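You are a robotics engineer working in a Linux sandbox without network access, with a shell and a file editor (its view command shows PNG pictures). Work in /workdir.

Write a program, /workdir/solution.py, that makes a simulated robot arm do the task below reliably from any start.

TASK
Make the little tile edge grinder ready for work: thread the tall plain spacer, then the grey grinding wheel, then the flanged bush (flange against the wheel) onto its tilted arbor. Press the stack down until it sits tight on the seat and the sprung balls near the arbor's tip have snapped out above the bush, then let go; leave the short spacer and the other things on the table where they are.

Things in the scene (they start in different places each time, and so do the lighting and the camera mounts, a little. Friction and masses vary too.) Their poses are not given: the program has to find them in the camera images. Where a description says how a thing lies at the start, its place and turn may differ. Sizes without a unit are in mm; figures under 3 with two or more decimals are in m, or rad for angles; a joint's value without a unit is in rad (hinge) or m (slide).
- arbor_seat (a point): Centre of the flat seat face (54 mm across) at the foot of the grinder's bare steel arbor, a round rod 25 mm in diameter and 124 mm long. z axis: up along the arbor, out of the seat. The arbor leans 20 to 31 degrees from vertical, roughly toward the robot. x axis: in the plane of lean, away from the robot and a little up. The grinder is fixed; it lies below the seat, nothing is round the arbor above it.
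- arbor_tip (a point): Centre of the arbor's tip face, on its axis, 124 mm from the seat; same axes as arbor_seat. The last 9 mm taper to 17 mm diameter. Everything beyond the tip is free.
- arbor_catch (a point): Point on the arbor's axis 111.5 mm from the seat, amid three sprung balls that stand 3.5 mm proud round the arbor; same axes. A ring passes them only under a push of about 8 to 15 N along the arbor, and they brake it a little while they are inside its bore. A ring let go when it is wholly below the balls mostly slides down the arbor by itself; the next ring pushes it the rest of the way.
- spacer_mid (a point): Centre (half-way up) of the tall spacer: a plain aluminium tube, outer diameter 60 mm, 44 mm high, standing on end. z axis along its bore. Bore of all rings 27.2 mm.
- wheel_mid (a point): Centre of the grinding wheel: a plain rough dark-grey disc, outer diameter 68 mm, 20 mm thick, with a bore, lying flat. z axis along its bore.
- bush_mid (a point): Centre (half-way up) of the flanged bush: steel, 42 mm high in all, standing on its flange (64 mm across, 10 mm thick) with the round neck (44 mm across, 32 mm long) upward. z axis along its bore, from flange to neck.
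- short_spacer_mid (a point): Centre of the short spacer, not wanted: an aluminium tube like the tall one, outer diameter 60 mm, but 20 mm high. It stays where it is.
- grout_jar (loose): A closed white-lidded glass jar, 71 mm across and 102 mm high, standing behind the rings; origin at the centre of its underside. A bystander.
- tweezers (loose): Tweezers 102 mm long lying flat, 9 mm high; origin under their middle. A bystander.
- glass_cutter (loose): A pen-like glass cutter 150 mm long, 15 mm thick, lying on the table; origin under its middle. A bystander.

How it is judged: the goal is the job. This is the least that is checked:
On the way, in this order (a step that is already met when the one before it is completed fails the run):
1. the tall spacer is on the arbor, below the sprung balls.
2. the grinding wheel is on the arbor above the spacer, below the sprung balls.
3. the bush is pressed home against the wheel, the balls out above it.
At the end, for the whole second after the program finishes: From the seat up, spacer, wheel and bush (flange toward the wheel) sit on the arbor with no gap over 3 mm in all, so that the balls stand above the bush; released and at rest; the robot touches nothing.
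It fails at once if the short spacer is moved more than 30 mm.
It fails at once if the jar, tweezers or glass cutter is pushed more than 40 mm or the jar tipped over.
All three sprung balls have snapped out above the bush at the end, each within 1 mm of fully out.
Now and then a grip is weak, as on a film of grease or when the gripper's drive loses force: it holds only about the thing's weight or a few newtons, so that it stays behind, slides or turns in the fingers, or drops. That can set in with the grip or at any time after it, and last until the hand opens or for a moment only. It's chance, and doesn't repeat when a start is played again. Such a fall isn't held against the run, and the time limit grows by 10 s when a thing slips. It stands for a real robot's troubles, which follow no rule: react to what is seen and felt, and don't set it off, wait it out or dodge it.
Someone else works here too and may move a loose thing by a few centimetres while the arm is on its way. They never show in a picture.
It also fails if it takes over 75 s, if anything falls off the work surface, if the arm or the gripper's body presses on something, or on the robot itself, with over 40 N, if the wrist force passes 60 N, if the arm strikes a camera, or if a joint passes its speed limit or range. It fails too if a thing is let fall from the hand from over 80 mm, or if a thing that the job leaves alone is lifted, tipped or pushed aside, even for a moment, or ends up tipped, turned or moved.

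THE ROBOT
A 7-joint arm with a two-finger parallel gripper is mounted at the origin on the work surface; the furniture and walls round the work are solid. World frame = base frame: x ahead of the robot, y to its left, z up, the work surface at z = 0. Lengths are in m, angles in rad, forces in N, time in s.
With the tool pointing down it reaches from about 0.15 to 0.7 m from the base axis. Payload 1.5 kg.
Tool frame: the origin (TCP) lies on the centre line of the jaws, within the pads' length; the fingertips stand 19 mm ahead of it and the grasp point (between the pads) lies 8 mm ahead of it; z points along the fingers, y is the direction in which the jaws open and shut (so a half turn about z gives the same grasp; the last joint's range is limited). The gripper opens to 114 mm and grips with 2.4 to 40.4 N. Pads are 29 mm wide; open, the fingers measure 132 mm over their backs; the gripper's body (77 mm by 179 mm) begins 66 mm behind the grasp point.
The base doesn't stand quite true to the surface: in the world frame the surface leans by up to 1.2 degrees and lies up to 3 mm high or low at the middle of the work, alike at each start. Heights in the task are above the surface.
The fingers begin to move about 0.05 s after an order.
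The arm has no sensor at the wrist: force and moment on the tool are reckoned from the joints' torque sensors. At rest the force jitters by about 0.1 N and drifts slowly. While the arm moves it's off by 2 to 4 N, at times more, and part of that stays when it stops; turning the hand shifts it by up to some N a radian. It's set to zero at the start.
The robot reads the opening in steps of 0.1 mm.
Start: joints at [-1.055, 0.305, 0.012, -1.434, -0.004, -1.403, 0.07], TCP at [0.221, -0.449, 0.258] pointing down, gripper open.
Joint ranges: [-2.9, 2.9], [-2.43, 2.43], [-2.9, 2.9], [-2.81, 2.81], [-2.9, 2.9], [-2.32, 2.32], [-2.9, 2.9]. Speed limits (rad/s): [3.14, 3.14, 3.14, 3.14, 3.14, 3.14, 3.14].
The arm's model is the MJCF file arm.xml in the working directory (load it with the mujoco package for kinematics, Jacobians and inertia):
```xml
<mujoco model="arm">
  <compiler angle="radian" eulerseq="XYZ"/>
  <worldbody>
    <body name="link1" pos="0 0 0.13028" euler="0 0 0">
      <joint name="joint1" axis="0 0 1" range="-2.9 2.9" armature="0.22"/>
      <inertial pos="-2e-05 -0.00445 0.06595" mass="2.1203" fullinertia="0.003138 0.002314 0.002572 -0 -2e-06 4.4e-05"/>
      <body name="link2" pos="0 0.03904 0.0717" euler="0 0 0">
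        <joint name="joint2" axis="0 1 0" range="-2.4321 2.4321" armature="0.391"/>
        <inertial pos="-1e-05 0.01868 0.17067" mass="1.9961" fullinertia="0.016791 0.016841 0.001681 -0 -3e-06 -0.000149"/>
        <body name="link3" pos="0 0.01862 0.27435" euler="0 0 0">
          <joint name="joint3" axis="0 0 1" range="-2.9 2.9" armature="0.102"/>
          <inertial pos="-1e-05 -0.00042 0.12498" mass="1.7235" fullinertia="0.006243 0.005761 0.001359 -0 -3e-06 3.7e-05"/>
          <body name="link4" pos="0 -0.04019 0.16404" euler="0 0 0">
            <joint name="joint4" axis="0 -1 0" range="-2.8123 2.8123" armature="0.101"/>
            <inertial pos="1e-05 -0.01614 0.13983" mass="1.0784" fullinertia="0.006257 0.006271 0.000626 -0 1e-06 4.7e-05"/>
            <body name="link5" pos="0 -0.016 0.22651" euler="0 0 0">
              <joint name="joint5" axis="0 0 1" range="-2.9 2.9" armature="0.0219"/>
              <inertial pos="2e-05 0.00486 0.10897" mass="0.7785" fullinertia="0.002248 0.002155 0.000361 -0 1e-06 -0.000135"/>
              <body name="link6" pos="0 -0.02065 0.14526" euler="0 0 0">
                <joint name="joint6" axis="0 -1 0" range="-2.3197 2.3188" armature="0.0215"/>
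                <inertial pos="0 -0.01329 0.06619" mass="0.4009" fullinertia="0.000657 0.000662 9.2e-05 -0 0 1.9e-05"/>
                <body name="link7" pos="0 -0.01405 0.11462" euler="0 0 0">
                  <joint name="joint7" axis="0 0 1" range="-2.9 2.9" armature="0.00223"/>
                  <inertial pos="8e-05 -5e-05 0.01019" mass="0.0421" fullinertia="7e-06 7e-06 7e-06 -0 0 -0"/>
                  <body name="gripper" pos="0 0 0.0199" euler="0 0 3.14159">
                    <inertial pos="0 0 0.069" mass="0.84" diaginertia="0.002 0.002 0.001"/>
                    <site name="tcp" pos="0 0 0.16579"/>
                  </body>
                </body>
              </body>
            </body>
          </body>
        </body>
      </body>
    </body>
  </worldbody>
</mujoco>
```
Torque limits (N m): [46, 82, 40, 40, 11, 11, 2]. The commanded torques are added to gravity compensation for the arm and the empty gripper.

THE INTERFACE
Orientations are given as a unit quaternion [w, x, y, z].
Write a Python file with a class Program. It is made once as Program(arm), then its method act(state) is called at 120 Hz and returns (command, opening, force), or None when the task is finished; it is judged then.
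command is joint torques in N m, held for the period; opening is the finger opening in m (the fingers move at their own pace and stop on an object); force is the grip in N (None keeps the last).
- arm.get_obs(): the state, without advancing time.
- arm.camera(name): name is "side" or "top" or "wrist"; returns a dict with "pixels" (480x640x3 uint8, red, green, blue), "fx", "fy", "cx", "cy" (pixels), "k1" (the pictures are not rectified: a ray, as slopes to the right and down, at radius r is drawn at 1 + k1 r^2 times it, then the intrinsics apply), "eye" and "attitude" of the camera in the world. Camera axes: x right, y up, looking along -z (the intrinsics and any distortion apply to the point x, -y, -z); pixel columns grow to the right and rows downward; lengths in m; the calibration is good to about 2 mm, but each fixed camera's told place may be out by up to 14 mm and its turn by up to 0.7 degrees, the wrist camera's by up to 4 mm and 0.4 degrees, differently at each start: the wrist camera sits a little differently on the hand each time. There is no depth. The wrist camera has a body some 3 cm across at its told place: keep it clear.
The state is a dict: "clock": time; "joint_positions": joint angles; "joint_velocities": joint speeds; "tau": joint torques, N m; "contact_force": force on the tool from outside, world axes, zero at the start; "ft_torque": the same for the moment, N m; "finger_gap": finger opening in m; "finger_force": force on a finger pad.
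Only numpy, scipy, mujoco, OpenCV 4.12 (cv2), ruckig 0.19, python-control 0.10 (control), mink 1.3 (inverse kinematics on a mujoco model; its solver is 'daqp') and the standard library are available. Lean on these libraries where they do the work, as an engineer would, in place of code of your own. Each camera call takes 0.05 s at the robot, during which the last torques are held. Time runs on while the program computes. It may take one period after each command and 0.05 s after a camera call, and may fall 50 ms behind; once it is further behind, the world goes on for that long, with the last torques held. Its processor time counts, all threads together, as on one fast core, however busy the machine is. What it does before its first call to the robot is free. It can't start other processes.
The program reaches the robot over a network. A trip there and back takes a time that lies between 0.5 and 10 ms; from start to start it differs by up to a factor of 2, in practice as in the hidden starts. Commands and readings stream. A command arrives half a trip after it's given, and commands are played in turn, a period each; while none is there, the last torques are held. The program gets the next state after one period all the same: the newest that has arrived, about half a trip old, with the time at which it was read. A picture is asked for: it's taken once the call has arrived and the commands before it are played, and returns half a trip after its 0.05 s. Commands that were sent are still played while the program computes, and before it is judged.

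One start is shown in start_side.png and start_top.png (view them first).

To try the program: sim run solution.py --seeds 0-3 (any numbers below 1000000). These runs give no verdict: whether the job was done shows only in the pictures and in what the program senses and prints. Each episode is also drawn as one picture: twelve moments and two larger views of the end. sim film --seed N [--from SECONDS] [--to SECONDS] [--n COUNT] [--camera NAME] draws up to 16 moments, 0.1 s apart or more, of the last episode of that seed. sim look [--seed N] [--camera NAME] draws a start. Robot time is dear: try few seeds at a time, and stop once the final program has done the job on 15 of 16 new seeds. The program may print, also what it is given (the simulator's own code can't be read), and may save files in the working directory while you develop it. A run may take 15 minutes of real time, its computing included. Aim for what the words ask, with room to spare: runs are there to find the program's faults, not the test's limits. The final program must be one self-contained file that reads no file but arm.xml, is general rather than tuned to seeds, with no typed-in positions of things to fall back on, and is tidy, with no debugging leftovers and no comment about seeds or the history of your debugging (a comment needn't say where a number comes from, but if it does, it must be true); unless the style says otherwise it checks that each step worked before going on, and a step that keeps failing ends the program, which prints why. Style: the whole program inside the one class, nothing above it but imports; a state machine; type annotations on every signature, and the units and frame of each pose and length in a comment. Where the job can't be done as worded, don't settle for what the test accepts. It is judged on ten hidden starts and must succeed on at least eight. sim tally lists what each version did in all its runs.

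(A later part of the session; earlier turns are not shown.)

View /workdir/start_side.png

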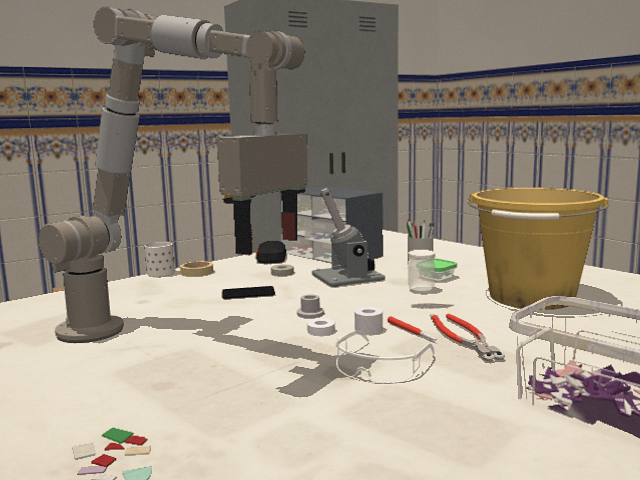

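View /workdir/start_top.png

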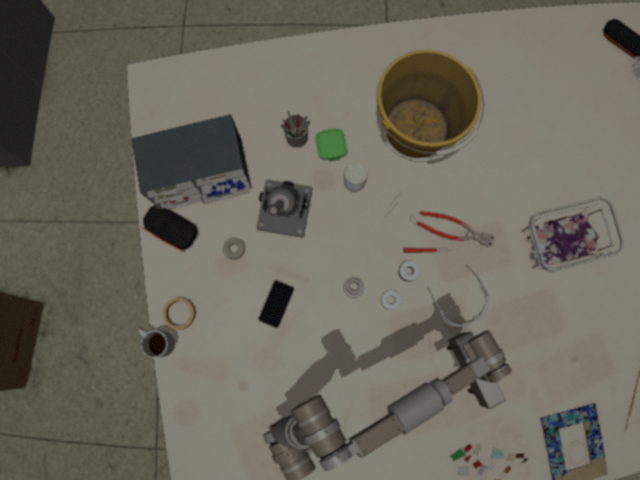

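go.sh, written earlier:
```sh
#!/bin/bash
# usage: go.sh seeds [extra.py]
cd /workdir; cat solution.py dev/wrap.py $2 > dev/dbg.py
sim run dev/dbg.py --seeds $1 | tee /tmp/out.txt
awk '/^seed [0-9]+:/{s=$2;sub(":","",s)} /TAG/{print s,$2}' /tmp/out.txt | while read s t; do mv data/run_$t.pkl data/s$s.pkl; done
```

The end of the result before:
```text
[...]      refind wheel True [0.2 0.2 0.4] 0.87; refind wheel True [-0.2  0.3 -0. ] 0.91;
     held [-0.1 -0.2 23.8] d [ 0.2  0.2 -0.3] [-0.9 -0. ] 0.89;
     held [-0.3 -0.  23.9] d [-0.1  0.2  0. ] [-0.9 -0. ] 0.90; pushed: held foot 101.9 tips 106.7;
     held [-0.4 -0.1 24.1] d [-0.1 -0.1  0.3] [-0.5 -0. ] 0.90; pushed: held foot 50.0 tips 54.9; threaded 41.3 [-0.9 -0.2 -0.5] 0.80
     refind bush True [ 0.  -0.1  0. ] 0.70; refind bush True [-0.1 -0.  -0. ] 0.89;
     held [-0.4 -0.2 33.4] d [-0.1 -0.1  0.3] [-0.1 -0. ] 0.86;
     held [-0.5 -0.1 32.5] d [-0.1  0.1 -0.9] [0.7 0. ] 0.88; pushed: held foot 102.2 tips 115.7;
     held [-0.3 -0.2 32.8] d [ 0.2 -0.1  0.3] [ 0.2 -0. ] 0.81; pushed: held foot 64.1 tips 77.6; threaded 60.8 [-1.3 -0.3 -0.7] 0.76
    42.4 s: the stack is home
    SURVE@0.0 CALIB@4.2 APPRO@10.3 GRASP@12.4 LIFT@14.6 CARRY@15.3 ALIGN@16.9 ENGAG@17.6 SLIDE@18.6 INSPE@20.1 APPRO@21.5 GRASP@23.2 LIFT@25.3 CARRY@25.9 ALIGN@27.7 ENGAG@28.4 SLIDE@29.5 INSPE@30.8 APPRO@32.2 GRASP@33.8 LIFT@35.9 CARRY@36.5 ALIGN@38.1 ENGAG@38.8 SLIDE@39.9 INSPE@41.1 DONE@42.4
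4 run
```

```bash
cd /workdir; export OMP_NUM_THREADS=1 OPENBLAS_NUM_THREADS=1; python dev/cl.py 211 >/dev/null; sim film --seed 211 --from 12.8 --to 13.9 --n 4 --camera wrist; cp $(ls -t pics/part_*_211.png|head -1) /tmp/f.png; python - <<'E'
import sys;sys.path.insert(0,'dev')
from rep import *
P,L=load(211);k=(L[:,0]>11.6)&(L[:,0]<12.6);print(L[k][::8,[0,1,4,10,11,12,13,18]]*[1,1,1e3,1,1,1,1,1]);p=Program(None)
Y=np.linspace(-2.75,2.85,29)+.335;print(Y)
for c in P[5:]:
    v=view(p,c);p._refind(v);print(c['state'],c['t'],np.arctan2(c['tool'][1,0],c['tool'][0,0]).round(2),p._crowding(v,Y).round(1))
E
python dev/rob.py 207 211 215 233
```

View /tmp/m.png

View /tmp/f.png

```text
picture: /workdir/pics/part_3_211.png
[[11.61  4.   83.96  3.18 -0.11 -0.47 -0.88  0.  ]
 [11.68  4.   82.82  3.18  0.09 -0.86 -0.48  0.  ]
 [11.74  4.   82.55  3.18 -0.14 -0.97 -1.51  0.  ]
 [11.81  4.   82.72  3.18 -0.81 -1.43 -0.9   0.  ]
 [11.88  4.   82.62  3.18 -0.01 -1.6  -0.82  0.  ]
 [12.07  4.   82.37  3.18  0.06 -0.91  0.5   0.  ]
 [12.13  4.   77.78  3.18  1.49 -1.15  0.46  0.  ]
 [12.2   4.   74.88  3.18 -3.07  0.1   7.98  0.  ]
 [12.27  4.   74.24  3.18 -5.44 -1.86 15.12  0.  ]
 [12.33 13.   74.05  3.18 -6.58 -2.35 15.28  0.  ]
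 [12.4  13.   73.98  3.18 -3.46 -3.26  6.76  0.  ]
 [12.47 13.   75.26  3.18 -0.29 -1.19 -3.09  0.  ]
 [12.53 13.   89.23  3.18  1.4  -3.32 -2.26  0.  ]]
[-2.42 -2.21 -2.02 -1.81 -1.62 -1.42 -1.22 -1.02 -0.82 -0.62 -0.42 -0.22 -0.02  0.18  0.38  0.58  0.78  0.98  1.18  1.38  1.58  1.78  1.98  2.18  2.38  2.58  2.78  2.98
  3.19]
APPROACH 10.9167 -3.11 [1.6 2.4 3.  3.4 3.6 3.3 3.  3.4 3.6 3.4 2.9 2.8 3.3 3.7 3.7 3.5 3.1 2.6 3.2 3.5 3.5 3.2 3.1 3.5 3.5 3.3 2.7 2.  1.2]
GRASP 11.875 -3.11 [1.6 2.4 3.  3.4 3.6 3.3 3.  3.4 3.6 3.4 2.9 2.8 3.3 3.6 3.7 3.5 3.1 2.6 3.2 3.5 3.5 3.2 3.1 3.5 3.5 3.3 2.7 2.  1.2]
APPROACH 15.6333 0.98 [3.4 4.9 5.6 6.  6.1 5.9 5.5 5.8 6.1 5.2 4.4 3.9 3.4 3.7 3.7 4.1 5.  5.1 5.7 6.  6.1 5.7 5.6 5.9 5.9 4.9 4.2 2.7 1.2]
APPROACH 18.475 -3.1 [1.6 2.4 3.  3.4 3.5 3.3 3.  3.4 3.5 3.4 2.9 2.8 3.3 3.6 3.7 3.5 3.  2.6 3.2 3.5 3.5 3.2 3.1 3.5 3.5 3.2 2.7 2.  1.2]
APPROACH 21.2917 0.98 [3.1 4.7 5.6 6.  6.1 5.9 5.5 5.8 6.1 5.2 4.4 3.9 3.4 3.7 3.7 4.  4.8 5.1 5.7 6.  6.1 5.7 5.6 5.9 5.9 4.9 4.2 2.6 1.2]
APPROACH 24.1583 -3.1 [1.6 2.4 3.  3.4 3.5 3.3 3.  3.4 3.6 3.4 2.9 2.8 3.3 3.6 3.7 3.5 3.1 2.6 3.2 3.5 3.5 3.2 3.1 3.5 3.5 3.2 2.7 2.  1.2]
207 [0.72 3.39 0.63] mount [ 1.8   2.22  1.86 -0.48  3.59 -3.5 ] seat [611.98  40.13 139.88] jar [ 0.82 -0.19  0.1 ]
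    [0.72 3.3s 0.2mm 0.0d] [0.72 3.3s 0.3mm 0.0d] [0.72 3.3s 0.4mm 0.0d] [0.72 3.4s 0.1mm 0.0d] 
211 [0.85 1.59 0.69] mount [ 0.36  0.29  1.58  0.7   0.7  -4.27] seat [689.63 -15.63 142.31] jar [ 0.79 -0.23  0.1 ]
    [0.85 1.5s 0.0mm 0.0d] [0.85 1.5s 0.1mm 0.0d] [0.85 1.5s 0.2mm 0.0d] [0.85 1.4s 0.1mm 0.0d] 
215 [0.77 1.51 0.66] mount [-0.18  0.67 -0.03  5.07  2.08  2.83] seat [673.45  22.29 141.22] jar [ 0.75 -0.23  0.1 ]
    [0.77 1.5s 0.4mm 0.0d] [0.77 1.4s 0.5mm 0.1d] [0.76 1.4s 0.5mm 0.1d] [0.76 1.4s 0.0mm 0.0d] 
233 [0.88 1.54 0.75] mount [ 1.14 -1.15 -2.26 -0.36 -3.27  0.34] seat [692.6  -38.09 143.79] jar [ 0.74 -0.21  0.1 ]
    [0.88 1.5s 0.1mm 0.0d] [0.88 1.5s 0.1mm 0.0d] [0.88 1.5s 0.1mm 0.0d] [0.89 1.4s 0.2mm 0.0d]
```

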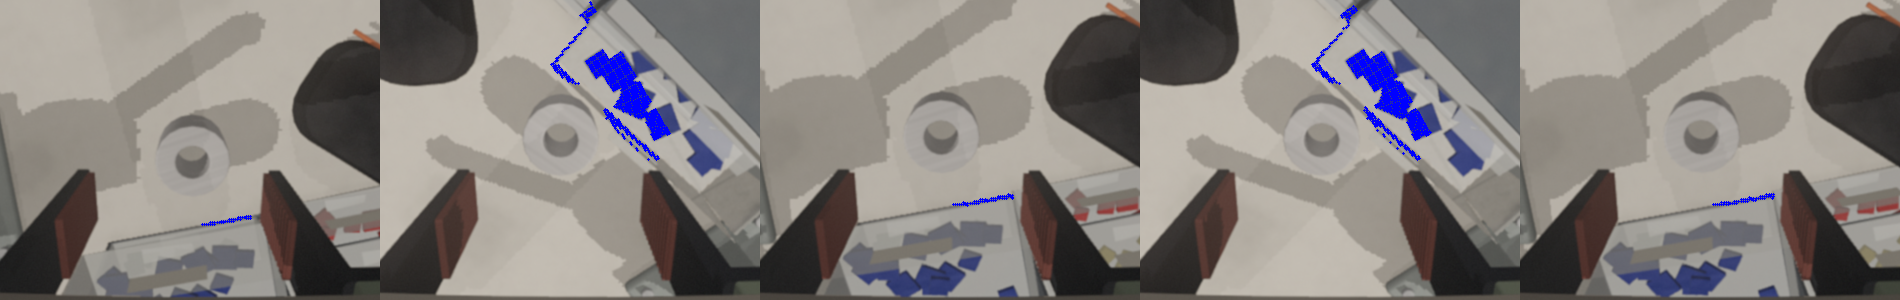

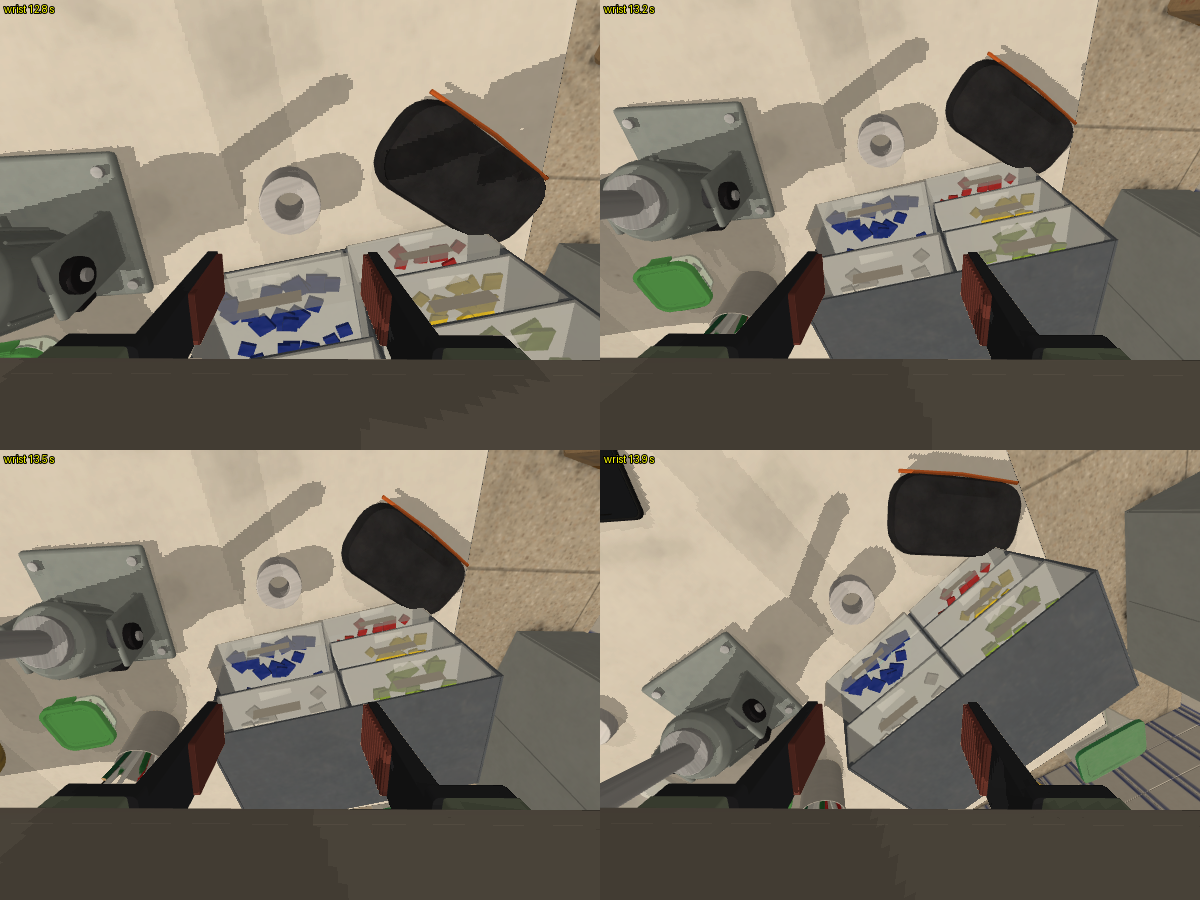

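```bash
cd /workdir; PYTHONPATH=dev:$PYTHONPATH python - <<'E'
from ed import *
between("    def _approach(","    def _grasp(",'''    def _approach(self) -> Steps:
        """Hovers over the ring, turned so that the hand has room, and finds it afresh."""
        self.opening = self._grip_width() + 2 * self.FINGER_ROOM
        yaw = self._grasp_yaw(self._closest_view())
        if self._room(self.things[self.ring].foot, yaw) < 0:
            return self._retry(self.State.SEARCH, f"the hand cannot get at the {self.ring}")
        hover = self._grasp_pose(yaw, 0.13)  # m and rad, world
        if not (yield from self._move(self._overhead(self.pose), self._overhead(hover), hover,
                                      stop=self._bumped(25.0))):
            return self._blocked(yaw)
        view = yield from self._look()
        if not self._refind(view):
            return self._retry(self.State.SEARCH, f"the {self.ring} is not where it was")
        if self._overhang(yaw) > 0.035 and self._inner_place():
            return self._retry(self.State.DRAW_IN, f"the {self.ring} is at the work area's edge")
        why = f"another turn of the hand has more room at the {self.ring}"
        gain = self._crowding(view, yaw) - self._crowding(view, self._grasp_yaw(view))
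        if gain > 0.8 and not self.retries[why]:
            self.survey_views.append(view)
            return self._retry(self.State.APPROACH, why)
        return self.State.GRASP

    def _draw_in(self) -> Steps:
        """Moves a far-out ring inward, the hand leaning back from what stands behind it."""
        ring, place = self.things[self.ring], self._inner_place()  # m, world
        yaw = self._heading(ring.foot)
        axis = self._unit(np.array([0.4, 0.0, -1.0]))  # tool
        foot = self.FINGERTIP * self.UP - (self.GRIP_HEIGHT[self.ring] + 0.005) * axis  # m, tool
        start, end = (self._placing(self.Body(self.ring, foot, axis), body, yaw)
                      for body in (ring, place))  # m and rad, world
        yield from self._move(self._overhead(self.pose), self._overhead(start),
                              self._shifted(start, 0.11 * self.UP))
        if not (yield from self._move(start, speed=0.12, stop=self._bumped(12.0))):
            return self._blocked(yaw)
        yield from self._fingers(self._grip_width() - 0.02)
        if not self._hand_empty():
            lifted = (self._shifted(pose, 0.01 * self.UP) for pose in (start, end))
            yield from self._move(*lifted, end, speed=0.12, stop=self._bumped(15.0))
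            self.things[self.ring] = place
        yield from self._release()
        self.blocked_yaws.clear()
        return self.State.APPROACH

''')
rep("        GRASP = auto()\n","        DRAW_IN = auto()\n        GRASP = auto()\n")
rep("            self.State.GRASP: self._grasp,\n","            self.State.DRAW_IN: self._draw_in,\n            self.State.GRASP: self._grasp,\n")
rep('''speed=0.3)
        return self.State.APPROACH''','''speed=0.3)
        if self._overhang(self.pose[5]) > 0 and self._inner_place():
            return self.State.DRAW_IN
        return self.State.APPROACH''')
rep("goes for the ring with the hand turned.","backs off to go for the ring another way.")
between("    def _beside_hand(","        yaws = np.atleast_1d(yaws)[:, None]",'''    @staticmethod
    def _beside_hand(offsets: NDArray, yaws: NDArray | float) -> tuple[NDArray, NDArray]:
        """Tool x and |y| (m) of offsets from a grasp (m, world), a row for each yaw (rad)."""
        x, y, _ = offsets.T
''')
rep('''    def _room(self, yaws: NDArray | float) -> NDArray:
        """Gap (m) from the gripper's body and camera to tall things, for grasps at yaws (rad)."""''','''    def _room(self, place: NDArray, yaws: NDArray | float) -> NDArray:
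        """Gap (m) from the hand to tall things, for grasps at place (m, world) and yaws (rad)."""''')
rep("for centre, _ in discs]), yaws)","for centre, _ in discs]) - place, yaws)")
rep("        x, y = self._beside_hand(self._clutter(view), yaws)\n","        foot = self.things[self.ring].foot  # m, world\n        x, y = self._beside_hand(self._clutter(view, foot) - foot, yaws)\n")
rep("self._room(yaws) / 0.02","self._room(foot, yaws) / 0.02")
rep('''    def _clutter(self, view: View) -> NDArray:
        """Table points (m, world) near the ring under a thin, dark or coloured thing or a ring."""''','''    def _clutter(self, view: View, place: NDArray) -> NDArray:
        """Table points near place (m, world) under a thin, dark or coloured thing or a ring."""''')
rep("self._plane(ring.foot + 0.005 * ring.axis","self._plane(place + 0.005 * ring.axis")
rep('''    # ---------------------------------------------------------------- motion''','''    def _inner_place(self) -> Body | None:
        """The ring in work a little nearer the robot (m, world), if there is room to take it."""
        foot = self.things[self.ring].foot  # m, world
        place = self._standing(self.ring, foot[:2] - 0.06 * self._unit(foot[:2]))  # m, world
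        room = min(self._room(at, self._heading(foot)) for at in (foot, place.foot))  # m
        clutter = self._clutter(self._closest_view(), place.foot) - place.foot  # m, world axes
        in_way = np.count_nonzero(np.linalg.norm(clutter, axis=1) < 0.06)
        return place if room > 0.02 and in_way < 30 else None

    # ---------------------------------------------------------------- motion''')
save()
E
awk 'length>100' solution.py; dev/go.sh 211,3 | grep -v drawn
```

```text
seed 211: ran (50.78 s, 2.37 s of it while the program computed)
  peaks (forces smoothed over 0.04 s; joint_speed as a share of its limit): {'wrist_N': 27.58, 'joint_speed': 0.69}; upsets: ['spacer was moved 22 mm at 10.4 s']
  printed:
    TAG 2222298236
    jars [ 789.  -225.4] survey {'spacer': 0.87, 'wheel': 0.79, 'bush': 0.83, 'short spacer': 0.79, 'arbor': 0.84}
    mount [ 0.4  0.2  1.5  0.5  0.7 -4.4] table [ 5.4 -0.6 -4.4] seat [689.6 -15.6 142.3] lean 24.7 az 5.8
     refind spacer True [20.7  8.3  0.1] 0.85;10.9 s: the spacer is at the work area's edge; going to DRAW_IN
     refind spacer True [0.9 0.3 0. ] 0.90; refind spacer True [-0.1  0.2 -0. ] 0.92;
     held [-0.6 -0.2 33. ] d [ 0.1  0.2 -0.1] [ 0. -0.] 0.91;
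     held [-0.8 -0.  32.4] d [-0.1  0.1 -0.6] [-0. -0.] 0.88; pushed: held foot 101.4 tips 114.8;
     held [-0.7 -0.1 33. ] d [ 0.1 -0.1  0.6] [ 0.1 -0. ] 0.90; pushed: held foot 41.5 tips 54.9; threaded -3.6 [-1.2 -0.1 -0.6] 0.78
     refind wheel True [0.  0.4 0.2] 0.81; refind wheel True [-0.1 -0.1 -0. ] 0.85;
     held [-0.1 -0.2 24.6] d [0.3 0.1 0.5] [-1.1  0. ] 0.94;
     held [ 0.1 -0.1 24.4] d [ 0.1  0.1 -0.1] [-1.  0.] 0.85; pushed: held foot 100.9 tips 106.3;
     held [-0.2 -0.1 24.7] d [-0.2  0.1  0.2] [-0.8 -0. ] 0.89; pushed: held foot 49.4 tips 54.8; threaded 44.1 [-0.6 -0.  -0.3] 0.68
     refind bush True [ 0.3  0.2 -0.2] 0.79; refind bush True [-0.3  0.1 -0. ] 0.89;
     held [-0.1 -0.1 33.5] d [-0.3  0.6  0.3] [ 0.1 -0. ] 0.88;
     held [ 0.2 -0.2 33.5] d [ 0.2 -0.1 -0.1] [-0.  0.] 0.82; pushed: held foot 101.6 tips 116.0;
     held [-0.1 -0.2 33.3] d [-0.2  0.  -0.2] [ 0.4 -0. ] 0.83; pushed: held foot 63.7 tips 78.2; threaded 62.7 [-1.2  0.3 -0.6] 0.71
    49.4 s: the stack is home
    SURVE@0.0 CALIB@4.1 APPRO@8.3 DRAW_@10.9 APPRO@16.6 GRASP@18.8 LIFT@20.9 CARRY@21.6 ALIGN@23.4 ENGAG@24.1 SLIDE@25.1 INSPE@26.6 APPRO@28.0 GRASP@29.8 LIFT@31.8 CARRY@32.5 ALIGN@34.4 ENGAG@35.0 SLIDE@36.1 INSPE@37.5 APPRO@38.8 GRASP@40.5 LIFT@42.6 CARRY@43.3 ALIGN@45.1 ENGAG@45.8 SLIDE@46.8 INSPE@48.2 DONE@49.4
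seed 3: ran (47.2 s, 2.99 s of it while the program computed)
  peaks (forces smoothed over 0.04 s; joint_speed as a share of its limit): {'wrist_N': 25.85, 'joint_speed': 0.66}; upsets: ['spacer was moved 25 mm at 9.8 s']
  printed:
    TAG 2222456841
    jars [ 726.4 -212.2] survey {'spacer': 0.87, 'wheel': 0.86, 'bush': 0.79, 'short spacer': 0.76, 'arbor': 0.79}
    mount [-0.3 -0.6  2.4  2.5  2.8  0.7] table [12.2  0.1 -8.2] seat [690.7  36.6 143.3] lean 22.3 az -0.3
     refind spacer True [-12.   21.6  -0.3] 0.80; refind spacer True [-0.   0.1 -0. ] 0.76;
     held [ 0.9  0.1 34.7] d [-0.5  0.1  1.6] [-0.2 -0. ] 0.77;13.7 s: the grip on the spacer is weak; going to PUT_BACK
     refind spacer True [ 1.1 -0.1  0. ] 0.78;
     held [ 0.6  0.1 33.7] d [-0.2 -0.9  0.1] [-0.4  0. ] 0.75;
     held [ 0.9  0.1 33.5] d [ 0.2  0.  -0.3] [-0.4 -0. ] 0.67; pushed: held foot 100.5 tips 114.9;
     held [ 1.   0.1 33.2] d [ 0.1  0.  -0.2] [-0.5  0. ] 0.69; pushed: held foot 40.6 tips 55.0; threaded -2.5 [-1.   0.6 -0.4] 0.83
     refind wheel True [0.2 0.  0.2] 0.85; refind wheel True [0.1 0.1 0. ] 0.84;
     held [-0.4  0.2 24.4] d [-0.2  0.6  0.4] [-0.2  0. ] 0.78;
     held [-0.3 -0.2 24.4] d [ 0.  -0.4 -0. ] [-0.3 -0. ] 0.79; pushed: held foot 99.9 tips 105.3;
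     held [-0.2  0.  24. ] d [ 0.1  0.3 -0.4] [-0.7 -0. ] 0.61; pushed: held foot 49.4 tips 54.8; threaded 41.6 [-1.2  0.5 -0.5] 0.66
     refind bush True [ 0.3  0.4 -0.5] 0.68; refind bush True [-0. -0. -0.] 0.74;
     held [-1.2  0.1 33. ] d [-0.4 -0.3 -0.2] [0.8 0. ] 0.72;
     held [-1.3 -0.  34.2] d [-0.1 -0.2  1.1] [ 0.6 -0. ] 0.69; pushed: held foot 100.3 tips 115.5;
     held [-0.9  0.1 33. ] d [ 0.4  0.2 -1.1] [ 0. -0.] 0.66; pushed: held foot 62.7 tips 77.9; threaded 61.9 [-0.9  0.5 -0.4] 0.64
    45.8 s: the stack is home
    SURVE@0.0 CALIB@4.1 APPRO@8.1 GRASP@10.8 LIFT@13.1 PUT_B@13.7 GRASP@15.0 LIFT@17.1 CARRY@17.7 ALIGN@19.9 ENGAG@20.6 SLIDE@21.7 INSPE@23.2 APPRO@24.6 GRASP@26.2 LIFT@28.3 CARRY@29.0 ALIGN@30.7 ENGAG@31.3 SLIDE@32.4 INSPE@33.9 APPRO@35.2 GRASP@36.9 LIFT@38.9 CARRY@39.6 ALIGN@41.3 ENGAG@42.0 SLIDE@43.1 INSPE@44.6 DONE@45.8
2 run
```

```bash
cd /workdir; python - <<'E'
import ast,re
s=open('solution.py').read();t=ast.parse(s);print([type(n).__name__ for n in t.body])
for n in ast.walk(t):
    if isinstance(n,ast.FunctionDef):
        if n.returns is None or any(a.annotation is None and a.arg!='self' for a in n.args.args+n.args.kwonlyargs):print('unannotated',n.name)
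        if len(re.findall(r'\b'+n.name+r'\b',s))<2:print('unused',n.name)
    if isinstance(n,(ast.Import,ast.ImportFrom)):
        for a in n.names:
            if len(re.findall(r'\b'+a.name+r'\b',s))<2:print('unused',a.name)
for c in set(re.findall(r'\b[A-Z][A-Z_]{3,}\b',s)):
    if s.count(c)<2:print('unused',c)
print(re.findall('seed|debug|lambda',s))
E
sed -n '/- poses$/,/def _edge_field/p' solution.py
```

```bash
cd /workdir; sed -n '/- finding things$/,$p' solution.py
```

```text
['ImportFrom', 'ImportFrom', 'ImportFrom', 'ImportFrom', 'ImportFrom', 'ImportFrom', 'ImportFrom', 'Import', 'Import', 'Import', 'Import', 'Import', 'ImportFrom', 'ImportFrom', 'ImportFrom', 'ClassDef']
unused __init__
unused act
unused MORPH_BLACKHAT
unused INTER_LINEAR
[]
    # ---------------------------------------------------------------- poses

    @staticmethod
    def _unit(vectors: NDArray) -> NDArray:
        return vectors / np.maximum(np.linalg.norm(vectors, axis=-1, keepdims=True), 1e-12)

    @staticmethod
    def _heading(vector: NDArray) -> float:
        """Angle (rad) of a world vector about the vertical."""
        return float(np.arctan2(vector[1], vector[0]))

    @staticmethod
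    def _shifted(pose: NDArray, shift: NDArray) -> NDArray:
        """The pose moved by shift (m, world)."""
        return np.concatenate([pose[:3] + shift, pose[3:]])

    @staticmethod
    def _tool_axes(pose: NDArray) -> NDArray:
        """The tool's axes (world) at a pose."""
        tilt = cv2.Rodrigues(np.array([pose[3], pose[4], 0.0]))[0]
        return tilt @ cv2.Rodrigues(np.array([0.0, 0.0, pose[5]]))[0] * [1, -1, -1]

    def _to_pose(self, tcp: NDArray, tool: NDArray, near: float) -> NDArray:
        """The pose of a TCP position (m, world) and tool axes, its yaw close to near (rad)."""
        tilt = Rotation.align_vectors(-tool[:, 2], self.UP)[0]
        yaw = np.unwrap([near, self._heading(tilt.inv().apply(tool[:, 0]))])[1]
        return np.array([*tcp, *tilt.as_rotvec()[:2], yaw])

    def _placing(self, held: Body, goal: Body, yaw: float) -> NDArray:
        """The pose, at about this yaw (rad), that puts held (m, tool) onto goal (m, world)."""
        tilt = Rotation.align_vectors(goal.axis, self.UP)[0].as_rotvec()
        tool = (self._tool_axes(np.array([0, 0, 0, *tilt[:2], yaw]))
                @ Rotation.align_vectors(-self.UP, held.axis)[0].as_matrix())
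        return self._to_pose(goal.foot - tool @ held.foot, tool, yaw)

    def _in_tool(self, body: Body, tcp: NDArray, tool: NDArray) -> Body:
        """A body (m, world) in the frame of a tool at tcp (m, world)."""
        return self.Body(body.kind, (body.foot - tcp) @ tool, body.axis @ tool)

    def _pointing_at(self, body: Body, height: float, yaw: float) -> NDArray:
        """The pose on a body's axis with the fingertips at height (m) above its foot."""
        ahead = self.Body(body.kind, (self.FINGERTIP + height) * self.UP, -self.UP)  # m, tool
        return self._placing(ahead, body, yaw)

    def _grasp_pose(self, yaw: float, above: float) -> NDArray:
        """The pose that lies above (m) the grasp of the ring on the table."""
        return self._pointing_at(self.things[self.ring], self.GRIP_HEIGHT[self.ring] + above, yaw)

    def _on_axis(self, level: float, yaw: float) -> NDArray:
        """The pose in line with the arbor with the fingertips at a level (m)."""
        return self._pointing_at(self.things["arbor"], level, yaw)

    def _ring_at(self, level: float, yaw: float) -> NDArray:
        """The pose that has the held ring in line with the arbor, its foot at a level (m)."""
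        arbor = self.things["arbor"]
        return self._shifted(self._placing(self.held, arbor, yaw), level * arbor.axis)

    def _overhead(self, pose: NDArray) -> NDArray:
        """The pose raised clear of the arbor's tip, leaning out where the arm's reach asks it."""
        arbor = self.things["arbor"]
        safe = (arbor.foot + self.TIP_LEVEL * arbor.axis)[2] + 0.06  # m, world z
        raised = self._shifted(pose, max(safe - pose[2], 0.0) * self.UP)  # m and rad, world
        lean = min((np.hypot(*pose[:2]) - 0.6) / 0.3, 0.45)  # rad
        if lean > np.hypot(*pose[3:5]):
            raised[3:5] = lean * self._unit(np.array([pose[1], -pose[0]]))
        return raised

    def _level(self, point: NDArray) -> float:
        """Level (m) of a point (m, world)."""
        arbor = self.things["arbor"]
        return float((point - arbor.foot) @ arbor.axis)

    def _height(self) -> float:
        """Height (m) of the ring in work."""
        return self.SHAPES[self.ring][-1][1]

    def _grip_width(self) -> float:
        """Diameter (m) of the ring in work where it is gripped."""
        return 2 * self.SHAPES[self.ring][-1][2]

    def _thread_yaw(self) -> float:
        """The nearer yaw (rad) with the jaws in the plane of lean: the ring rests on a pad."""
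        lean = self._heading(-self.things["arbor"].axis)
        return lean + np.copysign(np.pi / 2, self.pose[5] - lean)

    def _grasp_yaw(self, view: View) -> float:
        """A yaw (rad) with room for the hand that needs little turning before and after."""
        yaws = self._heading(self.things[self.ring].foot) + np.linspace(-2.75, 2.85, 29)
        lean = self._heading(-self.things["arbor"].axis)
        turning = abs(yaws - self.pose[5]) + abs(abs(yaws - lean) - np.pi / 2)
        return float(yaws[np.argmin(self._crowding(view, yaws) + 0.1 * turning)])

    @staticmethod
    def _beside_hand(offsets: NDArray, yaws: NDArray | float) -> tuple[NDArray, NDArray]:
        """Tool x and |y| (m) of offsets from a grasp (m, world), a row for each yaw (rad)."""
        x, y, _ = offsets.T
        yaws = np.atleast_1d(yaws)[:, None]
        return x * np.cos(yaws) + y * np.sin(yaws), abs(x * np.sin(yaws) - y * np.cos(yaws))

    def _room(self, place: NDArray, yaws: NDArray | float) -> NDArray:
        """Gap (m) from the hand to tall things, for grasps at place (m, world) and yaws (rad)."""
        arbor = self.things["arbor"]
        # Tall things as discs: centre (m, world) and radius (m). The first is the motor.
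        discs = [(arbor.foot + level * arbor.axis, radius) for level, radius in
                 ((-0.04, 0.075), (0.0, 0.045), (0.064, 0.035), (0.124, 0.016))]
        if self.jar is not None:
            discs.append((self.jar, self.JAR_RADIUS))
        x, y = self._beside_hand(np.array([centre for centre, _ in discs]) - place, yaws)
        to_body = np.hypot(np.maximum(abs(x) - self.BODY_HALF_X, 0),
                           np.maximum(y - self.BODY_HALF_Y, 0))  # m
        to_camera = np.hypot(x - self.CAMERA_X, y) - self.CAMERA_RADIUS  # m
        return (np.minimum(to_body, to_camera) - [radius for _, radius in discs]).min(axis=1)

    def _overhang(self, yaws: NDArray | float) -> NDArray:
        """How far (m) the gripper's body or camera juts out of the work area at yaws (rad)."""
        foot = self.things[self.ring].foot  # m, world
        turn = np.atleast_1d(yaws) - self._heading(foot)
        body = self.BODY_HALF_X * abs(np.cos(turn)) + self.BODY_HALF_Y * abs(np.sin(turn))  # m
        camera = self.CAMERA_X * np.cos(turn) + self.CAMERA_RADIUS  # m
        return np.maximum(np.hypot(*foot[:2]) + np.maximum(body, camera) - self.WORK_RADIUS, 0)

    def _crowding(self, view: View, yaws: NDArray | float) -> NDArray:
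        """For grasps at yaws (rad): 0 with ample room for body and fingers, over 1 when tight."""
        foot = self.things[self.ring].foot  # m, world
        x, y = self._beside_hand(self._clutter(view, foot) - foot, yaws)
        pad = self._grip_width() / 2 + self.FINGER_ROOM  # the open finger's, m, tool y
        under = (abs(x) < 0.02) & (y > pad - 0.003) & (y < pad + 0.018)
        return (np.maximum(2 - self._room(foot, yaws) / 0.02, 0) ** 2
                + np.minimum(under.sum(axis=1) / 20, 2.5)
                + (self._overhang(yaws) / 0.045) ** 2
                + sum(3 * np.cos(yaws - yaw) ** 4 for yaw in self.blocked_yaws))

    def _inner_place(self) -> Body | None:
        """The ring in work a little nearer the robot (m, world), if there is room to take it."""
        foot = self.things[self.ring].foot  # m, world
        place = self._standing(self.ring, foot[:2] - 0.06 * self._unit(foot[:2]))  # m, world
        room = min(self._room(at, self._heading(foot)) for at in (foot, place.foot))  # m
        clutter = self._clutter(self._closest_view(), place.foot) - place.foot  # m, world axes
        in_way = np.count_nonzero(np.linalg.norm(clutter, axis=1) < 0.06)
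        return place if room > 0.02 and in_way < 30 else None

    # ---------------------------------------------------------------- motion

    def _sense(self, state: dict[str, Any]) -> None:
        """Takes in a reading. Angles are read at the links and speeds at the motors."""
        last, self.sensed = self.sensed or state, state
        elapsed = state["clock"] - last["clock"]  # s
        if elapsed > self.PERIOD / 4:
            self.link_speed = (state["joint_positions"] - last["joint_positions"]) / elapsed
            motor_speed = (state["joint_velocities"] + last["joint_velocities"]) / 2
            windup = self.windup * np.exp(-elapsed) + (motor_speed - self.link_speed) * elapsed
            self.windup = np.clip(windup, -self.PLAY, self.PLAY)
            self.force += 0.2 * (state["contact_force"] - self.force)
        self.data.qpos[:] = state["joint_positions"]
        self.data.qvel[:] = 0
        mujoco.mj_forward(self.model, self.data)
        self.tcp = self.data.site("tcp").xpos.copy()
        self.tool = self.data.site("tcp").xmat.reshape(3, 3).copy()

    def _servo(self) -> NDArray:
        """Joint torques (N m) that follow the commanded pose and add the commanded push."""
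        self.tcp_task.set_target(mink.SE3.from_rotation_and_translation(
            mink.SO3.from_matrix(self._tool_axes(self.pose)), self.pose[:3]))
        # Servoing the motors' angles keeps the links from rattling in the gears' play.
        error = self.reference.q - self.sensed["joint_positions"] - self.windup  # rad
        error = np.clip(error, -0.05, 0.05)
        speed = mink.solve_ik(self.reference, [self.tcp_task, self.elbow_task], self.PERIOD,
                              "daqp", damping=1e-8, limits=self.limits)  # rad/s
        self.reference.integrate_inplace(speed, self.PERIOD)
        last_speed, self.reference_speed = self.reference_speed, speed

        gravity = self.data.qfrc_bias.copy()
        self.data.qvel[:] = speed
        self.data.qacc[:] = np.clip((speed - last_speed) / self.PERIOD, -12, 12)
        mujoco.mj_inverse(self.model, self.data)
        jacobian = np.zeros((3, 7))
        mujoco.mj_jacSite(self.model, self.data, jacobian, None, self.model.site("tcp").id)
        friction = self.DRY_FRICTION + self.LOAD_FRICTION * abs(gravity)
        if not (self.yielding or self.parked):
            self.integral = np.clip(self.integral + 2.5 * self.STIFFNESS * error * self.PERIOD,
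                                    -2 * friction, 2 * friction)
        motor_speed = self.sensed["joint_velocities"]  # rad/s
        torque = (self.data.qfrc_inverse - gravity + self.push @ jacobian
                  + self.STIFFNESS * error + self.integral
                  + self.MOTOR_DAMPING * ((speed + last_speed) / 2 - motor_speed)
                  + self.LINK_DAMPING * (last_speed - self.link_speed)
                  + self.VISCOUS_FRICTION * speed
                  + 0.8 * friction * np.tanh((speed + 3 * error) / 0.006))
        limit = 0.5 * (friction if self.parked else self.TORQUE_LIMIT)  # N m
        return np.clip(torque, -limit, limit)

    def _wait(self, seconds: float) -> Steps:
        for _ in range(round(seconds / self.PERIOD)):
            yield

    def _move(self, *poses: NDArray, speed: float = 0.5,
              stop: Callable[[], bool] | None = None) -> Steps:
        """Moves through the poses at speed (m/s), rounding the corners; False if stopped."""
        self.parked = False
        legs, begin, end = [], 0.0, 0.0
        for step in np.diff([self.pose, *poses], axis=0):
            request = ruckig.InputParameter(1)
            size = max(np.linalg.norm(step[:3]), np.hypot(*step[3:5]) / 3, abs(step[5]) / 4, 1e-4)
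            request.target_position = [size]  # m, turns counted as an equivalent length
            request.max_velocity = [speed]
            request.max_acceleration = [1.5]
            request.max_jerk = [12.0]
            leg = ruckig.Trajectory(1)
            ruckig.Ruckig(1).calculate(request, leg)
            begin = max(end - 0.3, begin)
            end = max(end, begin + leg.duration)
            legs.append((begin, leg, step / size))
        start, clock, pace, stopped = self.pose, 0.0, 1.0, False
        while clock < end and pace > 0:
            stopped = stopped or (stop is not None and stop())
            if stopped:
                pace = max(pace - 3.0 * self.PERIOD / speed, 0.0)
            else:
                spare = self.JOINT_SPEED - abs(self.reference_speed).max()  # rad/s
                pace = np.clip(pace + 0.1 * spare, 0.1, 1)
            clock += pace * self.PERIOD
            self.pose = start + sum(
                leg.at_time(min(max(clock - begin, 0.0), leg.duration))[0][0] * direction
                for begin, leg, direction in legs)
            yield
        return not stopped

    def _push_to(self, goal: NDArray) -> Steps:
        """Slides down the arbor, soft sideways, to the goal pose or until a firm push stalls."""
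        axis = self.things["arbor"].axis
        if not self.yielding:
            yield from self._wait(0.1)
            self.free_force = self.force.copy()
        self.yielding, self.parked = True, False
        target = (self.pose - goal)[:3] @ axis  # commanded distance left, m
        trail, push, speed = [], 0.0, 0.0  # measured distances left (m), N, m/s
        for _ in range(round(6.0 / self.PERIOD)):
            left = (self.tcp - goal[:3]) @ axis
            trail.append(left)
            felt = (self.force - self.free_force) @ axis  # N
            stalled = len(trail) > 40 and trail[-40] - left < 0.0003 and (felt > 25 or push > 29)
            if left < 0.001 or stalled:
                break
            wanted = np.clip(min(25 * (0.003 - (left - target)), 12 * target), 0.0, 0.05)
            speed += np.clip(wanted - speed, -0.008, 0.004)
            target -= speed * self.PERIOD
            rate = min(25000 * (left - target), 8 * (30 - felt))  # N/s
            push = np.clip(push + rate * self.PERIOD, 0.0, 30.0)
            self.pose, self.push = self._shifted(goal, target * axis), -push * axis
            yield
        for share in np.linspace(1, 0, 18):
            self.pose = self._shifted(goal, (left + share * (target - left)) * axis)
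            self.push = -share * push * axis
            yield

    def _bumped(self, force: float) -> Callable[[], bool]:
        """A test for the outside force having changed by more than force (N) from now."""
        before = self.force.copy()  # N, world

        def changed() -> bool:
            return bool(np.linalg.norm(self.force - before) > force)

        return changed

    def _fingers(self, opening: float) -> Steps:
        """Orders an opening (m) and waits until the fingers stand still."""
        self.opening = opening
        gaps = []  # m
        while len(gaps) < 18 or (abs(gaps[-1] - gaps[-8]) > 0.0003 and len(gaps) < 180):
            gaps.append(self.sensed["finger_gap"])
            yield

    def _release(self) -> Steps:
        yield from self._fingers(self._grip_width() + 2 * self.FINGER_ROOM)

    def _hand_empty(self) -> bool:
        return abs(self.sensed["finger_gap"] - self._grip_width()) > 0.005  # m

    def _grip_firm(self) -> bool:
        """False once the pads' force has sagged or the ring has shifted between them."""
        shift = abs(self.sensed["finger_gap"] - self.grip_gap)  # m
        return self.sensed["finger_force"] > 0.9 * self.GRIP_FORCE and shift < 0.0003

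    def _over_ring_place(self) -> bool:
        """Whether the hand is above the place where the ring stood."""
        return np.linalg.norm((self.tcp - self.things[self.ring].foot)[:2]) < 0.03  # m

    # ---------------------------------------------------------------- pictures

    def _scan(self, stations: Sequence[tuple[float, ...]]) -> Steps:
        """Returns views from the stations, high above the work, nearest end first."""
        views = []
        self.opening = 0.004  # m: shut fingers hide less
        for reach, heading, out, left in stations if self.pose[1] < 0 else stations[::-1]:
            x, y = np.cos(heading), np.sin(heading)
            pose = np.array([reach * x, reach * y, 0.35,  # m, world
                             left * x + out * y, left * y - out * x, heading])  # rad, world
            yield from self._move(pose)
            views.append((yield from self._look()))
        self.opening = self.FULL_OPENING
        return views

    def _look(self) -> Steps:
        """Lets the arm settle and returns a View from the wrist camera."""
        yield from self._wait(0.15)
        self.parked = self._hand_empty()
        yield
        shot = self.arm.camera("wrist")
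        image = cv2.GaussianBlur(shot["pixels"].astype(np.float32), (0, 0), 0.7)
        image *= 170 / np.percentile(image[::8, ::8], 75)
        clear = np.zeros(image.shape[:2], np.uint8)
        clear[3:-3, 3:-3] = 1
        turn = Rotation.from_quat(shot["attitude"], scalar_first=True).as_matrix() * [1, -1, -1]
        lens = np.array([shot[key] for key in ("fx", "fy", "cx", "cy", "k1")])
        view = self.View(image, self._edge_field(image), clear, lens, np.array(shot["eye"]), turn,
                         self.tcp, self.tool)
        half = self.sensed["finger_gap"] / 2  # m
        finger = np.array([(x, half + y, z) for x in (-0.018, 0.018) for y, z in  # m, tool
                           ((-0.003, 0.022), (0.012, 0.022), (-0.003, -0.058), (0.02, -0.058))])
        for corners in (finger, finger * [1, -1, 1]):
            self._hide(view, self.tcp + corners @ self.tool.T)
        clear[385:] = 0  # rows taken up by the gripper's body
        self._sense(self.arm.get_obs())
        yield
        return view

    def _hide(self, view: View, points: NDArray) -> None:
        """Marks what lies behind the hull of points (m, world) as hidden in the view."""
        hull = cv2.convexHull(self._project(view, points).astype(np.int32))
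        cv2.fillConvexPoly(view.clear, hull, 0)

    @staticmethod
    def _edge_field(image: NDArray) -> NDArray:
```

```text
    # ---------------------------------------------------------------- finding things

    def _standing(self, kind: str, place: NDArray) -> Body:
        """A thing upright on the table at place (x, y in m, world)."""
        foot = np.array([*place[:2], self.table @ [*place[:2], 1.0]])
        return self.Body(kind, foot, self._unit(np.append(-self.table[:2], 1.0)))

    @staticmethod
    def _leaning(lean: NDArray | float, heading: NDArray | float) -> NDArray:
        """Unit vectors (world) that lean (rad) from the vertical, away from heading (rad)."""
        return np.stack([-np.sin(lean) * np.cos(heading), -np.sin(lean) * np.sin(heading),
                         np.cos(lean)], axis=-1)

    def _swing_arbor(self, views: Sequence[View], pivot: NDArray, level: float) -> Body:
        """The best-fitting arbor that has about the point pivot (m, world) at a level (m)."""
        axes = self._leaning(*np.meshgrid(np.arange(0.3, 0.6, 0.015),
                                          self._heading(pivot) + np.arange(-0.6, 0.6, 0.035)))
        guess = self._best(views, self.Body("arbor", pivot - level * axes, axes))
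        return self._fit(views, [guess])[0]

    def _find_arbor(self, views: Sequence[View]) -> Body | None:
        """The arbor (m, world): seeks the rim of its tip or its seat, then the rod from there."""
        found, best = None, 0.9 * self.MATCH
        centre, half_x, half_y = self.ARBOR_AREA
        typical = self._leaning(0.44, 0.0)
        # Level, radius and range of world z of the tip's and the seat's rim, m.
        rims = ((self.TIP_LEVEL, 0.0085, 0.18, 0.33), (0.0, 0.0265, 0.07, 0.22))
        for level, radius, low, high in rims:
            planes = np.array([self._plane(np.array([x, centre[1], z]), typical,
                                           0.6 * half_x, half_y, 0.002)
                               for x in centre[0] + half_x * np.array([-0.5, 0.5])
                               for z in np.arange(low, high, 0.005)])
            scores = np.array([self._circles(views, plane, [radius]) for plane in planes])
            for pivot in self._peaks(scores, planes, 6, 0.01):
                arbor = self._swing_arbor(views, pivot, level)
                other = self.TIP_LEVEL - level  # m
                arbor = self._swing_arbor(views, arbor.foot + other * arbor.axis, other)
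                match = sorted(self._match([view], arbor) for view in views)[-2]  # two must agree
                if match > best:
                    found, best = arbor, match
                if best > self.SURE_MATCH:
                    return found
        return found

    def _find_standing(self, views: Sequence[View], centre: NDArray, half_x: float,
                       half_y: float) -> dict[str, Body]:
        """Unthreaded rings upright on the table within half_x, half_y (m) of centre (m, world)."""
        # A single view cannot tell height well, so it keeps things on the known surface.
        sliding = 0.01 * np.array([[1, 0, self.table[0], 0, 0, 0], [0, 1, self.table[1], 0, 0, 0]])
        freedom, step = (sliding, 0.0015) if len(views) == 1 else (None, 0.0025)  # step in m
        candidates = []
        for kind in self.RINGS[self.RINGS.index(self.ring):]:
            _, height, radius, _, _ = self.SHAPES[kind][-1]
            _, foot, axis = self._standing(kind, centre)
            plane = self._plane(foot + height * axis, axis, half_x, half_y, step)
            radii = [radius - self.CHAMFER, self.BORE_RADIUS]
            for top in self._peaks(self._circles(views, plane, radii), plane, 6, 0.03):
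                body, = self._fit(views, [self._standing(kind, top - height * axis)], freedom)
                if abs(body.foot[2] - self._standing(kind, body.foot).foot[2]) < 0.014:
                    pairs = combinations(views, min(len(views), 2))  # one view may be blocked
                    candidates.append((max(self._match(pair, body) for pair in pairs), body))
        found: dict[str, Program.Body] = {}
        for match, body in sorted(candidates, key=itemgetter(0), reverse=True):
            taken = any(np.linalg.norm(body.foot - other.foot) < 0.045 for other in found.values())
            if match > self.MATCH and not taken:
                found.setdefault(body.kind, body)
        return found

    def _find_jar(self, view: View) -> NDArray | None:
        """Centre (m, world) of the jar's lid, a pale disc behind the rings."""
        rings = np.mean([self.things[kind].foot for kind in self.STACK], axis=0)  # m, world
        plane = self._plane(rings + [0.2, 0.0, self.JAR_HEIGHT], self.UP, 0.2, 0.5, 0.002)
        grey = self._sample(view.image, self._project(view, plane)).min(axis=2)
        pale = cv2.blur(grey, (21, 21)) > 0.8 * np.percentile(grey, 75)
        score = self._circles([view], plane, [self.JAR_RADIUS - self.CHAMFER]) * pale
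        return self._peaks(score, plane, 1, 0.0)[0] if score.max() > 0.25 else None

    def _refind(self, view: View) -> bool:
        """Updates the ring in work from a view of its surroundings; False if it is not there."""
        found = self._find_standing([view], self.things[self.ring].foot, 0.11, 0.11)
        self.things.update(found)
        return self.ring in found

    def _closest_view(self) -> View:
        """The stored view that shows the ring in work best and from nearest."""
        ring = self.things[self.ring]
        merits = [self._match([view], ring) / np.linalg.norm(view.eye - ring.foot)
                  for view in self.survey_views]
        return self.survey_views[np.argmax(merits)]

    def _clutter(self, view: View, place: NDArray) -> NDArray:
        """Table points near place (m, world) under a thin, dark or coloured thing or a ring."""
        ring = self.things[self.ring]
        plane = self._plane(place + 0.005 * ring.axis, ring.axis, 0.08, 0.08, 0.002)
        pixels = self._project(view, plane)
        patch = self._sample(view.image, pixels) + 10
        grey = patch.mean(axis=2)
        hue = patch / grey[..., None]
        taken = np.linalg.norm(hue - np.median(hue, axis=(0, 1)), axis=2) > 0.2
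        taken |= cv2.morphologyEx(grey, cv2.MORPH_BLACKHAT, np.ones((5, 5), np.uint8)) > 20
        taken |= grey < 0.35 * np.percentile(grey, 75)
        taken &= self._sample(view.clear, pixels) > 0
        taken &= np.linalg.norm(plane - ring.foot, axis=2) > 0.041
        joined = cv2.dilate(taken.astype(np.uint8), None)
        _, labels, boxes, _ = cv2.connectedComponentsWithStats(joined)
        taken &= (boxes[:, 2:4].max(axis=1) > 14)[labels]  # short specks are corners of shadows
        for other in self.things.values():
            if other.kind != ring.kind:
                taken |= np.linalg.norm(plane - other.foot, axis=2) < 0.04
        return plane[taken]

    def _find_held(self, view: View, slip: float) -> Body | None:
        """The ring between the pads (m, tool), which may have slid by up to slip (m, tool z)."""
        x, y, z = view.tool.T
        freedom = np.zeros((4, 6))
        freedom[:3, :3], freedom[3, 3:] = [0.005 * x, 0.005 * y, 0.005 * z], 0.03 * y
        top = self.held.foot + self._height() * self.held.axis  # m, tool
        top = view.tcp + top[0] * x + top[2] * z  # m, world
        found, best = None, 0.9 * self.MATCH
        # How far the top may be off along tool x and z (m), and the turn about tool y (rad).
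        for sideways, slid, turning in ((0.0045, 0.0, 0.01), (0.016, slip, 0.6)):
            dx, dz, turn = (a[..., None] for a in np.meshgrid(
                np.arange(-sideways, sideways, 0.0015),
                np.arange(min(slid, 0) - 0.0045, max(slid, 0) + 0.0045, 0.0025),
                np.arange(-turning, turning, 0.1)))
            axes = np.sin(turn) * x - np.cos(turn) * z
            guesses = self.Body(self.ring, top + dx * x + dz * z - self._height() * axes, axes)
            ring, = self._fit([view], [self._best([view], guesses)], freedom, (6, 4, 2.5, 1.5))
            if (match := self._match([view], ring)) > best:
                found, best = self._in_tool(ring, view.tcp, view.tool), match
            if best > self.SURE_MATCH:
                break
        return found

    def _find_threaded(self, view: View) -> Body | None:
        """The ring in work (m, world) if it is on the rod, or perched askew on the balls."""
        arbor, home = self.things["arbor"], self.HOME_LEVEL[self.ring]
        rod = self._outline(view, arbor, 32)[0][0]  # m, world
        self._hide(view, rod[(rod - arbor.foot) @ arbor.axis > min(home + self._height(), 0.09)])
        uphill = self._unit(self.UP - arbor.axis[2] * arbor.axis)
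        hanging = arbor.foot - 0.001 * uphill  # m, world: a loose bore rests on top of the rod
        levels = np.arange(home - 0.006, self.TIP_LEVEL, 0.001)[:, None]  # m
        guesses = self.Body(self.ring, hanging + levels * arbor.axis, arbor.axis)
        rings = self._fit([view], [self._best([view], guesses)])
        if self._match([view], rings[0]) < self.SURE_MATCH:
            slopes = np.arange(-0.48, 0.49, 0.08)
            up, aside, levels = (a[..., None] for a in np.meshgrid(
                slopes, slopes, self.BALL_LEVEL + np.arange(-0.02, 0.012, 0.003)))
            axes = self._unit(arbor.axis + up * uphill + aside * np.cross(arbor.axis, uphill))
            guesses = self.Body(self.ring, hanging + levels * arbor.axis, axes)
            rings += self._fit([view], [self._best([view], guesses)], self.ANY_WAY,
                               reaches=(8, 6, 4, 2.5, 1.5))
        rings = [ring for ring in rings if self._level(ring.foot) > home - 0.008
                 and self._match([view], ring) > 0.9 * self.MATCH]
        return max(rings, key=partial(self._match, [view]), default=None)
```

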